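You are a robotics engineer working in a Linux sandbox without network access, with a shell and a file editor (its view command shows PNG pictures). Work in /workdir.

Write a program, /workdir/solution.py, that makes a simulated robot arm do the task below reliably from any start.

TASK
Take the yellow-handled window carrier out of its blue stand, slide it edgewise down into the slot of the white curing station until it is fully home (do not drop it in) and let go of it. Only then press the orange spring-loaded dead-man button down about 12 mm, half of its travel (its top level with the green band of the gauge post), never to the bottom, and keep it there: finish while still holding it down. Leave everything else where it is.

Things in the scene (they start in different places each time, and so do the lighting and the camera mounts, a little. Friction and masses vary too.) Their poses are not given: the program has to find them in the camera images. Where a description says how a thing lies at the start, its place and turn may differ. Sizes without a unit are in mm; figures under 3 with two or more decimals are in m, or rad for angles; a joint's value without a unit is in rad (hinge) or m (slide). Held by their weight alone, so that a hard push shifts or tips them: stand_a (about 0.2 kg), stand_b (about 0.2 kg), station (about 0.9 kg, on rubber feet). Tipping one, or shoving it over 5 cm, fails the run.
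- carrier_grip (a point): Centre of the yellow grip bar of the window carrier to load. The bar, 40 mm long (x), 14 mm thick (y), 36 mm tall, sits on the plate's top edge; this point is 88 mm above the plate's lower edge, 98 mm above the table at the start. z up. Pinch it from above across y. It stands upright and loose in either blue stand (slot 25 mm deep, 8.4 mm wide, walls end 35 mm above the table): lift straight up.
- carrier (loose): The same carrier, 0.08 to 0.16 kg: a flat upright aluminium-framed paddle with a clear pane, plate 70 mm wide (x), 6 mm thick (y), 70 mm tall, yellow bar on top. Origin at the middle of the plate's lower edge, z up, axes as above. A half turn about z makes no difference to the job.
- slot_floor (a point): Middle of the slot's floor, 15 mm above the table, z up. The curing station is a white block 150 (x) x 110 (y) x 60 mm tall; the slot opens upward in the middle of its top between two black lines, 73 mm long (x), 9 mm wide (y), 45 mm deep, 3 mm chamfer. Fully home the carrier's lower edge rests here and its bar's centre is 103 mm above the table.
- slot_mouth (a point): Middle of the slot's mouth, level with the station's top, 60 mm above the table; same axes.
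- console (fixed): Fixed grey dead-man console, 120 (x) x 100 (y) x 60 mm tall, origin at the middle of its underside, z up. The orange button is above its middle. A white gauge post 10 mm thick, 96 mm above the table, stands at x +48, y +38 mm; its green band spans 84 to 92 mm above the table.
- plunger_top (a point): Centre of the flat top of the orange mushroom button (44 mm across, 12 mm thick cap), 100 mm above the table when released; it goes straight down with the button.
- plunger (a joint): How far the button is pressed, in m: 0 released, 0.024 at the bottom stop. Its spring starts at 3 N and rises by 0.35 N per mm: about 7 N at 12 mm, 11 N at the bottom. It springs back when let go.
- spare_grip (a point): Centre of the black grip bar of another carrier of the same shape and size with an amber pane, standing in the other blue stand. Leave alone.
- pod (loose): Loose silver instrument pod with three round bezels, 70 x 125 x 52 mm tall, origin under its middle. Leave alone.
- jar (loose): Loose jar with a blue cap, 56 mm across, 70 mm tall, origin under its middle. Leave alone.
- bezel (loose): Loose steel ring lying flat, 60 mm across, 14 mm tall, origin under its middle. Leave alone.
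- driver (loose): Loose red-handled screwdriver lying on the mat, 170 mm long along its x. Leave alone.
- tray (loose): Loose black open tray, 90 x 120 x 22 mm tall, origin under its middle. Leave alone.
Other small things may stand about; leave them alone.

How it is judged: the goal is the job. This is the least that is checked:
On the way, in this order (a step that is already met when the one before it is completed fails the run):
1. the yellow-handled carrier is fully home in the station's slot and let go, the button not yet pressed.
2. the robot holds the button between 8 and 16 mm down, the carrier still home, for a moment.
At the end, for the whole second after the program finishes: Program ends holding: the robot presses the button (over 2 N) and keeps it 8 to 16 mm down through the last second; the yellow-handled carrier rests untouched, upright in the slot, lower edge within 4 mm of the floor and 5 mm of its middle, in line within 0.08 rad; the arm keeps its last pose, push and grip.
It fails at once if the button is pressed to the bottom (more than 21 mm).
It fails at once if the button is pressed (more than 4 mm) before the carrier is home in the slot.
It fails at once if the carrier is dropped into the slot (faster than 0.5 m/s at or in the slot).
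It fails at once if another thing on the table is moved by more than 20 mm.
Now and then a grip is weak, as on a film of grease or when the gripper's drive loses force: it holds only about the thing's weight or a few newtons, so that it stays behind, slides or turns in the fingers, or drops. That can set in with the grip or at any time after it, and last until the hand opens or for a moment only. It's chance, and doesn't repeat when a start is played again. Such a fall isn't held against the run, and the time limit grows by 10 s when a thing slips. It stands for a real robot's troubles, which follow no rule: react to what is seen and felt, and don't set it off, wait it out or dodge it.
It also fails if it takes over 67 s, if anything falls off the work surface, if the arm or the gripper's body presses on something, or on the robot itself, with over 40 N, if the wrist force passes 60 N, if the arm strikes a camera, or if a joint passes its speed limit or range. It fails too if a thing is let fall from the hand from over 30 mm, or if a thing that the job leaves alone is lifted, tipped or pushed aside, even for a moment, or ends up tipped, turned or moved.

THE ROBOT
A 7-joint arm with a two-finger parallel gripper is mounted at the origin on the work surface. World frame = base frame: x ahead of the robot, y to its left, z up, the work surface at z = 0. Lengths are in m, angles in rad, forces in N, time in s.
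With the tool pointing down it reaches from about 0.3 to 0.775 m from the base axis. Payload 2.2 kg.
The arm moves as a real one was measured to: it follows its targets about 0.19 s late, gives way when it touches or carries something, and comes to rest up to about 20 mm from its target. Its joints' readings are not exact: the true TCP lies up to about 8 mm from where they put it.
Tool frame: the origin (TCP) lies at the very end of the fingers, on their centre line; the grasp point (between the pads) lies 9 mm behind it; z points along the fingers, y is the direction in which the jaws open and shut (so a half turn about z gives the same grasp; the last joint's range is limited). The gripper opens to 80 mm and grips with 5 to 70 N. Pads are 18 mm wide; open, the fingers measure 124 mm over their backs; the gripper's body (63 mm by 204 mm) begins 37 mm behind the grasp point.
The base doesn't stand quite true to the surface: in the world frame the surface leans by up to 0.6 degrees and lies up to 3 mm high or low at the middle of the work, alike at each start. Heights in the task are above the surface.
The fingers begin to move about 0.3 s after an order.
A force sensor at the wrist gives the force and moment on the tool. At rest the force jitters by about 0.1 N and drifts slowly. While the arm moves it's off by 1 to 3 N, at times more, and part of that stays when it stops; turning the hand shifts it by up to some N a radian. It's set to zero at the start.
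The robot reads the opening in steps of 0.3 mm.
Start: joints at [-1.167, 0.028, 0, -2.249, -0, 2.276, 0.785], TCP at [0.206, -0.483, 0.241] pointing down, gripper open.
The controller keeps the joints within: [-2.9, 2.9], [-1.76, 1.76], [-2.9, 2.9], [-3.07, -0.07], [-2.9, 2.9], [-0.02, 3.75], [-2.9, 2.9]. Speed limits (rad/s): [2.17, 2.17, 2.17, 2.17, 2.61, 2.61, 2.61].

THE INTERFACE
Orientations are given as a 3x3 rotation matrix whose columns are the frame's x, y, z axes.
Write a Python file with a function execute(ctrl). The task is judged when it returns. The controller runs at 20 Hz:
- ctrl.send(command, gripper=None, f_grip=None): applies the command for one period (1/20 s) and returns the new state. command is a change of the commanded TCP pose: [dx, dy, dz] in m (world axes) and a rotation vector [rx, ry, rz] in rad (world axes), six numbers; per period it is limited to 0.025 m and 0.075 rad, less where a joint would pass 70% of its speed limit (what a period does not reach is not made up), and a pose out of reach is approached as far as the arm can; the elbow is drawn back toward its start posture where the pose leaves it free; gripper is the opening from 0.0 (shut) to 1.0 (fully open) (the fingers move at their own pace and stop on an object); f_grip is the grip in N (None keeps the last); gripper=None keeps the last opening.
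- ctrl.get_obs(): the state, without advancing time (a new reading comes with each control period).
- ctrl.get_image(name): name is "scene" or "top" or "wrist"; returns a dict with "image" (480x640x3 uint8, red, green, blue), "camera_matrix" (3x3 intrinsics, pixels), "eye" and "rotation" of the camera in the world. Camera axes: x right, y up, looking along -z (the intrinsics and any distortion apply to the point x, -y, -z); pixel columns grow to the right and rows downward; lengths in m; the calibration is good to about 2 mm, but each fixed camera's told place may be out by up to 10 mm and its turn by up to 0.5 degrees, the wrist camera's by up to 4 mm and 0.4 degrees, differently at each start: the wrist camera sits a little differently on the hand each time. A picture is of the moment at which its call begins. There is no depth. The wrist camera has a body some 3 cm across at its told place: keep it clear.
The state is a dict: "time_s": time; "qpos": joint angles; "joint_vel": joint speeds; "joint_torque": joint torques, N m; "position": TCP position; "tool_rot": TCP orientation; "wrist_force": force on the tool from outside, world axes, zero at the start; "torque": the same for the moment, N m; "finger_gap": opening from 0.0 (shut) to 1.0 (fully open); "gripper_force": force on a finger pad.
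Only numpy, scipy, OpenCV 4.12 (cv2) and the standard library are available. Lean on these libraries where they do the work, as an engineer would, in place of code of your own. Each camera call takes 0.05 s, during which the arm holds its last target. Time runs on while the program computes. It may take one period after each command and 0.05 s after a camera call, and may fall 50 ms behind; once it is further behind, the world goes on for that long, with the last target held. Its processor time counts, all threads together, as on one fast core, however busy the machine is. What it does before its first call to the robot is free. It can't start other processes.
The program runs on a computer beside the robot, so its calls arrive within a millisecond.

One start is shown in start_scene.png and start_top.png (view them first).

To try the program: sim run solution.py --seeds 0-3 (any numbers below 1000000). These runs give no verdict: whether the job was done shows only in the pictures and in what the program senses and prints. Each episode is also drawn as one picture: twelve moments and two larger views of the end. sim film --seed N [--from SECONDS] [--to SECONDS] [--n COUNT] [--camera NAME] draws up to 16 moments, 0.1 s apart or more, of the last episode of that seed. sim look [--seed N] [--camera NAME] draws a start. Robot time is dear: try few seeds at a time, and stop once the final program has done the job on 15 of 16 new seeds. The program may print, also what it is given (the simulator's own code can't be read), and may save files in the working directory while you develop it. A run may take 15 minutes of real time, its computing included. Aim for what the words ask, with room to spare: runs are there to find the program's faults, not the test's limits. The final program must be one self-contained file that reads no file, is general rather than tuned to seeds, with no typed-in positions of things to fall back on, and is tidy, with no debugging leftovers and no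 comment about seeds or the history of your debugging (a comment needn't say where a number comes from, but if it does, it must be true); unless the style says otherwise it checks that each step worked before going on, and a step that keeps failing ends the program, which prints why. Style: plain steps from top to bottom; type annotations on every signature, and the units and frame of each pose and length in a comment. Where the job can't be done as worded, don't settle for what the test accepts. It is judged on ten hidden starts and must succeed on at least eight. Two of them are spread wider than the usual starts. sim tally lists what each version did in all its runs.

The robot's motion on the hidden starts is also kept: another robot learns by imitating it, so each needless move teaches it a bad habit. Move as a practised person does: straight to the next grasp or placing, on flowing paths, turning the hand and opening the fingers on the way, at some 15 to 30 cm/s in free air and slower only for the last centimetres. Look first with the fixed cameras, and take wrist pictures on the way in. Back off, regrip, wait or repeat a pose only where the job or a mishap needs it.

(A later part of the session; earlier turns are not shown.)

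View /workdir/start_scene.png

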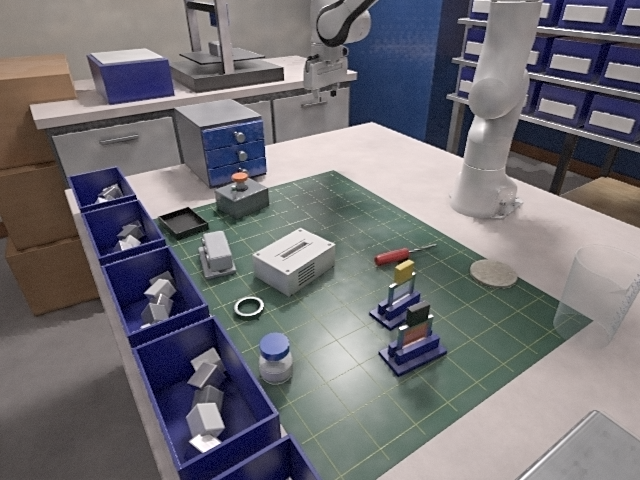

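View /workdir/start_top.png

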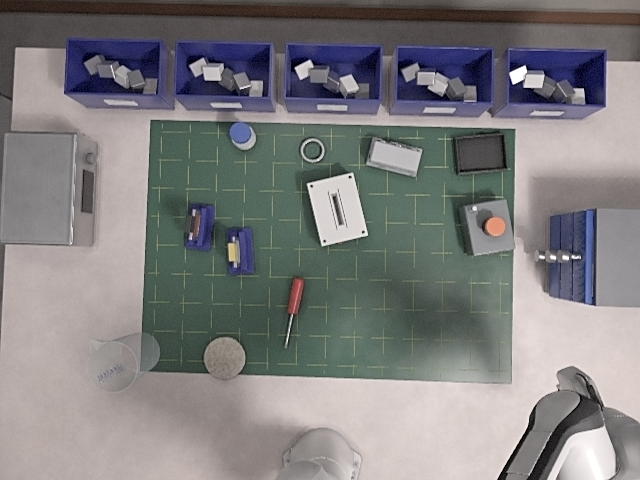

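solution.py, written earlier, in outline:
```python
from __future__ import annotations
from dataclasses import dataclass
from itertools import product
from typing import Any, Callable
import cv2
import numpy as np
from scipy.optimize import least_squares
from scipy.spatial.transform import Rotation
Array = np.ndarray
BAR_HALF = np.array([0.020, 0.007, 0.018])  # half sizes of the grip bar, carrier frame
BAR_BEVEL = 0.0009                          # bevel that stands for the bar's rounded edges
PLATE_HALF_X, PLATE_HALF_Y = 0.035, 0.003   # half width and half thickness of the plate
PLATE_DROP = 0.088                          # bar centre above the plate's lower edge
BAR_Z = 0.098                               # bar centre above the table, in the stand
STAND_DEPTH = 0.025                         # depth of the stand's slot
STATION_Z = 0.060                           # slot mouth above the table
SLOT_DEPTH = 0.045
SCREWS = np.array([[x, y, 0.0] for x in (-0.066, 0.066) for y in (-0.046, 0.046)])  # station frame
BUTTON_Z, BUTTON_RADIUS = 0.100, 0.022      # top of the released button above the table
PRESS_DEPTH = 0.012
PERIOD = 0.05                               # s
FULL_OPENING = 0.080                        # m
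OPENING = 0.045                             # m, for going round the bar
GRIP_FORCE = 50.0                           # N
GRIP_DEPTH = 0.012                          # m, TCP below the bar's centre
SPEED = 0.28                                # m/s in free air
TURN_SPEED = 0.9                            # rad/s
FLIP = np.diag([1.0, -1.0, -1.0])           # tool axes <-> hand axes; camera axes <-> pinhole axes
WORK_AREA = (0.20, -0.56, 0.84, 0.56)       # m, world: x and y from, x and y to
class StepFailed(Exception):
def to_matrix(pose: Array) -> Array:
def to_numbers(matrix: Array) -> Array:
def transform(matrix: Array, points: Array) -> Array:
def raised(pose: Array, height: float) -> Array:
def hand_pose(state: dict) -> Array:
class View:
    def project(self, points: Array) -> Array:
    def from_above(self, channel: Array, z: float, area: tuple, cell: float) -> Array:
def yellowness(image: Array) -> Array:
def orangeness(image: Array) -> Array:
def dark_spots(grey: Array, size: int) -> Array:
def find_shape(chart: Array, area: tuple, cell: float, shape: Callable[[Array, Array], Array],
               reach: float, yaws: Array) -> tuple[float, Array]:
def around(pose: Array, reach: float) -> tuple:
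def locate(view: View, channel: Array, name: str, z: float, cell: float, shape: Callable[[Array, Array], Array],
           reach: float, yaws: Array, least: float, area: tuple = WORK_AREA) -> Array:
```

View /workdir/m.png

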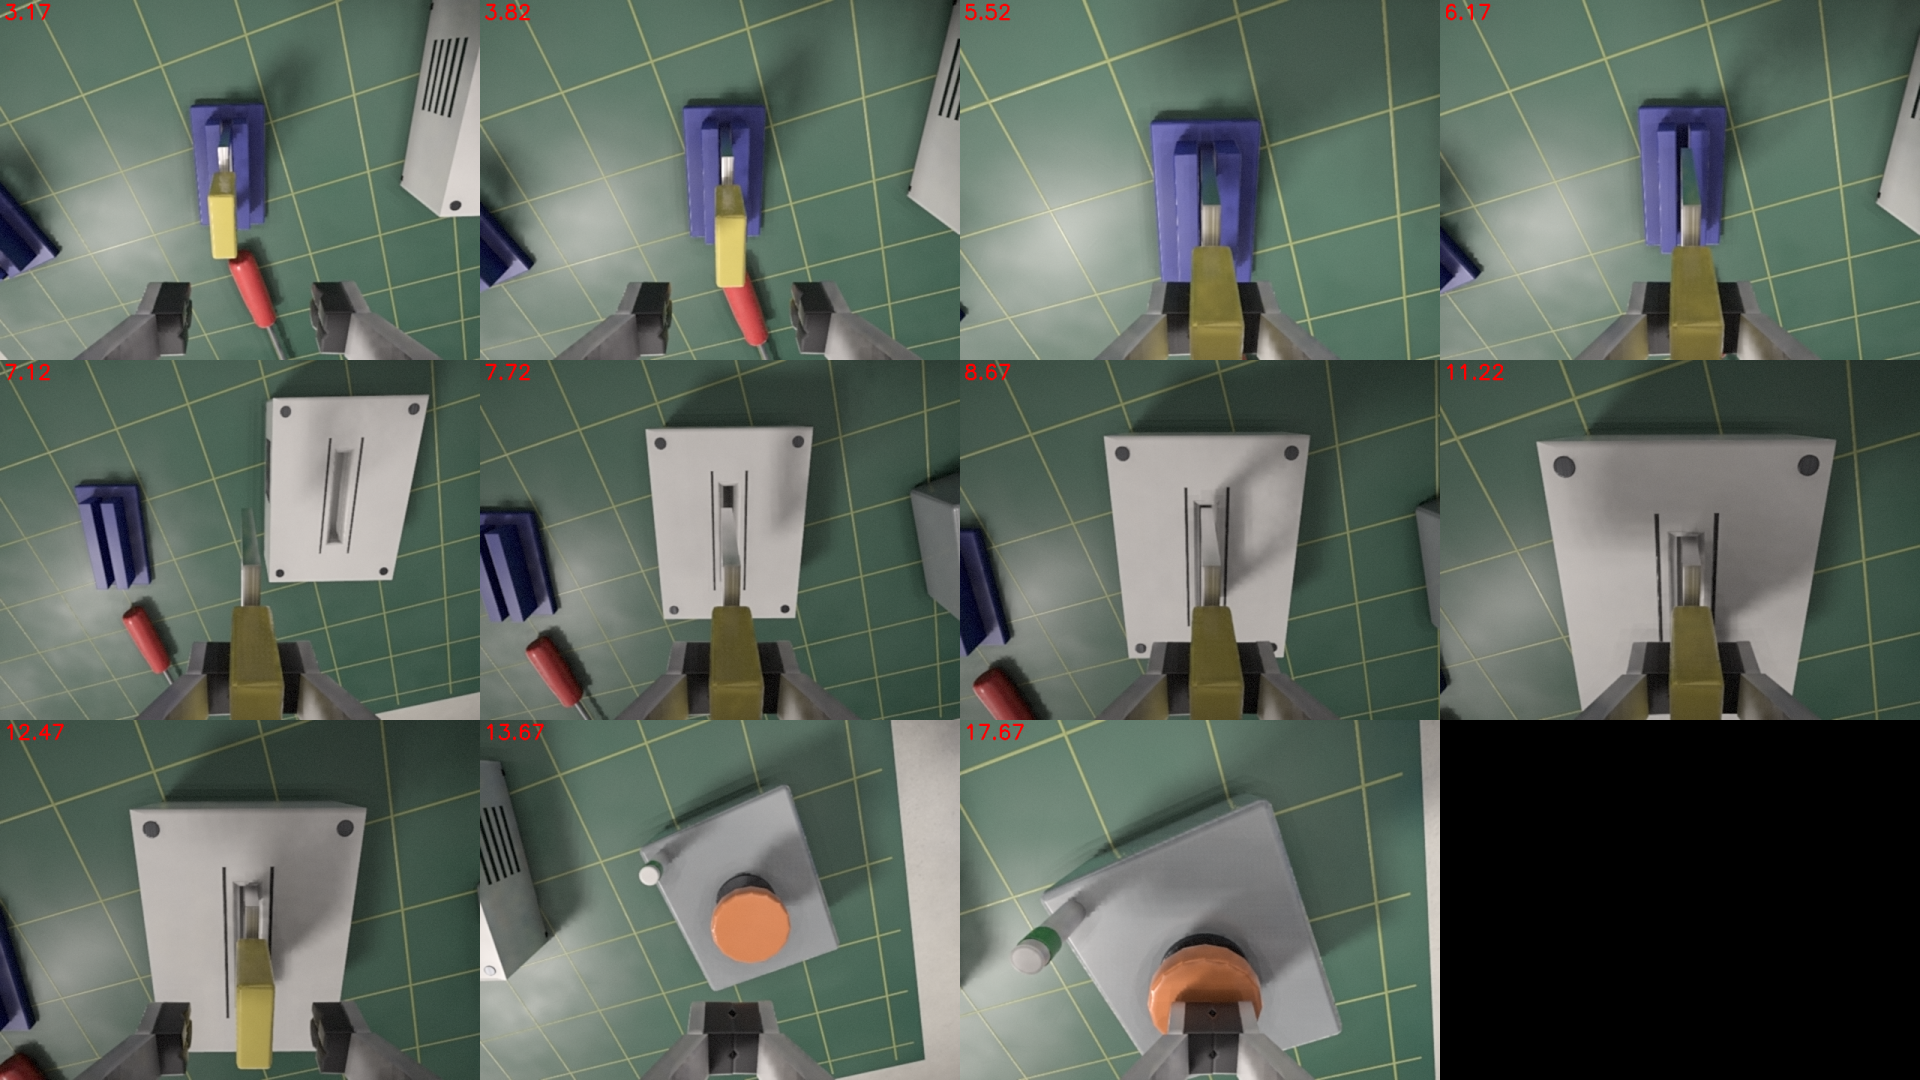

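```bash
cd /workdir; cat > fit1.py <<'E'
import pickle,glob,numpy as np
from scipy.optimize import least_squares
from solution import *
np.set_printoptions(precision=4,suppress=True,linewidth=200)
sets=[]
for f in glob.glob('d/run_*'):
    log,_=pickle.load(open(f,'rb')); log=[l for l in log if l[3]['time_s']<10 or 13<l[3]['time_s']<15.3]
    for seg in ([l for l in log if l[3]['time_s']<10],):
        sets.append((np.array([l[3]['time_s'] for l in seg]),np.array([l[2] for l in seg]),np.array([to_numbers(hand_pose(l[3])) for l in seg])))
for f in glob.glob('d/ex_*'):
    log=pickle.load(open(f,'rb'))[4]
    sets.append((np.array([l[2]['time_s'] for l in log]),np.array([np.r_[l[0],Rotation.from_matrix(l[1]@FLIP).as_euler('ZYX')] for l in log]),np.array([to_numbers(hand_pose(l[2])) for l in log])))
def sim(p,t,u,x0):
    m,c,d,f,b=p; dt=0.005; T=np.arange(t[0]-.05,t[-1]+.01,dt)
    tt=np.c_[t-.05,t-.045].ravel(); uu=np.c_[np.r_[u[0],u[:-1]],u].ravel()
    U=np.interp(T-d,tt,uu); x=x0;v=0;X=[]
    for w in U:
        v+=dt*(w+b-x-c*v)/m; v=np.sign(v)*max(0,abs(v)-dt*f/m); x+=dt*v; X.append(x)
    return np.interp(t,T+dt,X)
for k in range(4):
    r=least_squares(lambda p:np.concatenate([np.diff(sim(p,t,u[:,k],x[0,k])-x[:,k]) for t,u,x in sets]),[.01,.13,.04,.003,0],x_scale=[.01,.1,.02,.002,.002],diff_step=1e-2,bounds=([.001,0,0,0,-.1],[.1,1,.2,.1,.1]))
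    print(k,r.x,r.fun.std())
E
python3 fit1.py
```

```text
0 [0.0103 0.1266 0.0901 0.0016 0.0012] 0.0006216467035817497
1 [ 0.0133  0.1212  0.0799  0.0006 -0.0019] 0.000412498401843712
2 [ 0.0151  0.1236  0.0894  0.003  -0.003 ] 0.0003916565713895637
3 [ 0.0088  0.1457  0.0608  0.0033 -0.0065] 0.0011430705204846581
```

```bash
cd /workdir; cat > tune.py <<'E'
import numpy as np, cv2
from solution import Stroke
def run(plant,ctl,D,ramp,speed):
    m,c,d,f,b=plant; x=v=0; dt=.005; q=[0]*int(d/dt); s=Stroke(1,0,max(D/speed,ramp)+ramp,ramp)
    kind,kp,ki=ctl; xm=vm=0; qm=[0]*16; trim=0; X=[]
    for i in range(60):
        t=i*.05; r=D*s.done(t+.05); e=xm-x
        if kind=='imc': trim+=ki*(e-trim); u=r+trim+kp*(e-trim); um=u
        else: trim+=ki*.05*e; u=r+trim+kp*e; um=r
        for _ in range(10):
            q.append(u); w=q.pop(0); v+=dt*(w+b-x-c*v)/m; v=np.sign(v)*max(0,abs(v)-dt*f/m); x+=dt*v
            qm.append(um); w=qm.pop(0); vm+=dt*(w-xm-.125*vm)/.013; xm+=dt*vm
        X.append(x)
    X=np.array(X)-D; k=int((s.duration+.25)/.05)
    return X.max(),abs(X[k:k+8]).max(),abs(X[k+8:]).max()
for ctl in [('pi',0,0),('pi',0,2),('pi',0.2,2),('pi',0.3,2.5),('pi',0.3,3),('pi',0.5,3),('imc',0,.25),('imc',0,.4),('imc',0,.7),('imc',.5,.25),('imc',.7,.2)]:
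    print(ctl,end=' ')
    for D,ramp,sp in ((.3,.6,.28),(.05,.35,.12),(.05,.5,.12),(.008,.3,.1)):
        print((np.max([run(p,ctl,D,ramp,sp) for p in ((.010,.127,.09,.003,.002),(.015,.123,.09,.004,-.003),(.016,.12,.08,.001,0),(.009,.145,.06,.006,0))],0)*1000).round(1),end=' ')
    print()
E
python3 tune.py
```

```text
('pi', 0, 0) [5.3 5.5 5.5] [3.6 5.6 5.6] [2.2 5.8 5.8] [-0.1  6.9  6.9] 
('pi', 0, 2) [6.6 6.6 5.4] [5.  4.6 3.9] [3.6 3.6 3.6] [0.7 4.2 0.7] 
('pi', 0.2, 2) [6.3 6.3 4.8] [5.  4.5 4.5] [3.4 3.4 3.4] [0.8 3.  0.8] 
('pi', 0.3, 2.5) [6.5 6.5 4.5] [5.9 5.9 3.9] [4.3 4.3 3.4] [1.1 1.9 1. ] 
('pi', 0.3, 3) [6.6 6.6 4.2] [7. 7. 3.] [5.3 5.3 2. ] [1.4 1.4 1.4] 
('pi', 0.5, 3) [7.5 7.  4.1] [7.1 7.  2.2] [4.6 4.6 1.8] [1.4 1.4 1.4] 
('imc', 0, 0.25) [6.2 6.2 4.9] [5.8 5.8 5.4] [4.7 4.7 4.4] [1.  2.5 1. ] 
('imc', 0, 0.4) [6.1 6.1 4.2] [6.9 6.9 4.1] [5.4 5.4 2.8] [1.4 1.4 1.4] 
('imc', 0, 0.7) [6.1 6.1 4.4] [7.5 7.5 2.4] [5.4 5.4 2. ] [1.8 1.8 1.8] 
('imc', 0.5, 0.25) [6.1 6.1 4.1] [6.6 6.6 3.7] [4.9 4.9 2.9] [1.2 1.2 1.1] 
('imc', 0.7, 0.2) [6.1 6.1 4.1] [6.7 6.7 2.9] [4.8 4.8 2.3] [1.2 1.2 1.2]
```

```bash
cd /workdir; cat > tune.py <<'E'
import numpy as np, cv2
from solution import Stroke
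def run(plant,ctl,D,ramp,speed):
    m,c,d,f,b=plant; x=v=0; dt=.005; q=[0]*int(d/dt); s=Stroke(1,.1,max(D/speed,ramp)+ramp,ramp)
    kp,ki,cc,mm,lag=ctl; trim=-b; X=[]; R=lambda t:D*s.done(t); q=[-b]*len(q)
    for i in range(80):
        t=i*.05; e=R(t-lag)-x; h=.05
        trim+=ki*.05*e; u=R(t+h)+cc*(R(t+2*h)-R(t))/2/h+mm*(R(t+2*h)-2*R(t+h)+R(t))/h/h+trim+kp*e
        for _ in range(10):
            q.append(u); w=q.pop(0); v+=dt*(w+b-x-c*v)/m; v=np.sign(v)*max(0,abs(v)-dt*f/m); x+=dt*v
        X.append(x)
    X=np.array(X)-D; k=int((s.duration+.1+lag)/.05)
    return X.max(),abs(X[k:k+8]).max(),abs(X[k+8:]).max()
for ctl in [(0,2,.125,.013,.06),(0.3,2.5,.125,.013,.06),(0.3,2.5,.125,.013,.08),(0.3,2.5,.125,.013,.1),(0.3,2.5,0,.008,.2),(0.3,2.5,0,.008,.22),(0.3,2.5,0.05,.008,.15),(0.3,2.5,0.05,.008,.17),(0.3,2.5,0.06,.007,.14),(0.2,3,.125,.013,.08),(0.5,3,.125,.013,.08)]:
    print(ctl,end=' ')
    for D,ramp,sp in ((.3,.6,.28),(.05,.35,.12),(.05,.5,.12),(.008,.3,.1)):
        print((np.max([run(p,ctl,D,ramp,sp) for p in ((.010,.127,.09,.003,.002),(.015,.123,.09,.004,-.003),(.0135,.12,.08,.001,0),(.009,.145,.06,.006,0))],0)*1000).round(1),end=' ')
    print()
E
python3 tune.py
```

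```text
(0, 2, 0.125, 0.013, 0.06) [2.3 2.4 2.3] [1.1 5.  1.1] [1.2 1.9 1.2] [0.2 4.5 0.6] 
(0.3, 2.5, 0.125, 0.013, 0.06) [2.2 2.2 2.2] [2.1 3.  2.1] [1.4 1.4 1.4] [0.5 2.8 0.5] 
(0.3, 2.5, 0.125, 0.013, 0.08) [1.1 4.1 1.1] [0.7 4.6 0.7] [0.4 1.8 0.4] [0.3 3.1 0.4] 
(0.3, 2.5, 0.125, 0.013, 0.1) [0.3 6.8 1.2] [0.6 4.4 1. ] [0.2 2.4 0.5] [0.2 3.5 0.5] 
(0.3, 2.5, 0, 0.008, 0.2) [3.7 3.7 3.6] [4.7 4.7 4.6] [2.6 2.6 2.6] [1.2 2.9 1.2] 
(0.3, 2.5, 0, 0.008, 0.22) [1.3 1.5 1.5] [3.1 3.1 3.1] [1.3 1.3 1.3] [1.  2.4 1. ] 
(0.3, 2.5, 0.05, 0.008, 0.15) [2.6 2.6 2.6] [3.2 3.2 3.2] [1.6 1.6 1.6] [1.  2.2 1. ] 
(0.3, 2.5, 0.05, 0.008, 0.17) [0.7 3.1 1.8] [1.6 2.8 1.6] [0.4 1.  0.4] [0.8 2.5 0.8] 
(0.3, 2.5, 0.06, 0.007, 0.14) [1.8 1.8 1.8] [3.1 3.1 3.1] [1.6 1.6 1.6] [0.8 2.9 0.8] 
(0.2, 3, 0.125, 0.013, 0.08) [2.1 4.  2.1] [1.3 4.7 1.3] [0.9 2.1 0.9] [0.9 3.1 0.9] 
(0.5, 3, 0.125, 0.013, 0.08) [1.6 2.9 1.6] [1.3 3.4 1.3] [0.7 1.3 0.7] [0.8 2.1 0.8]
```

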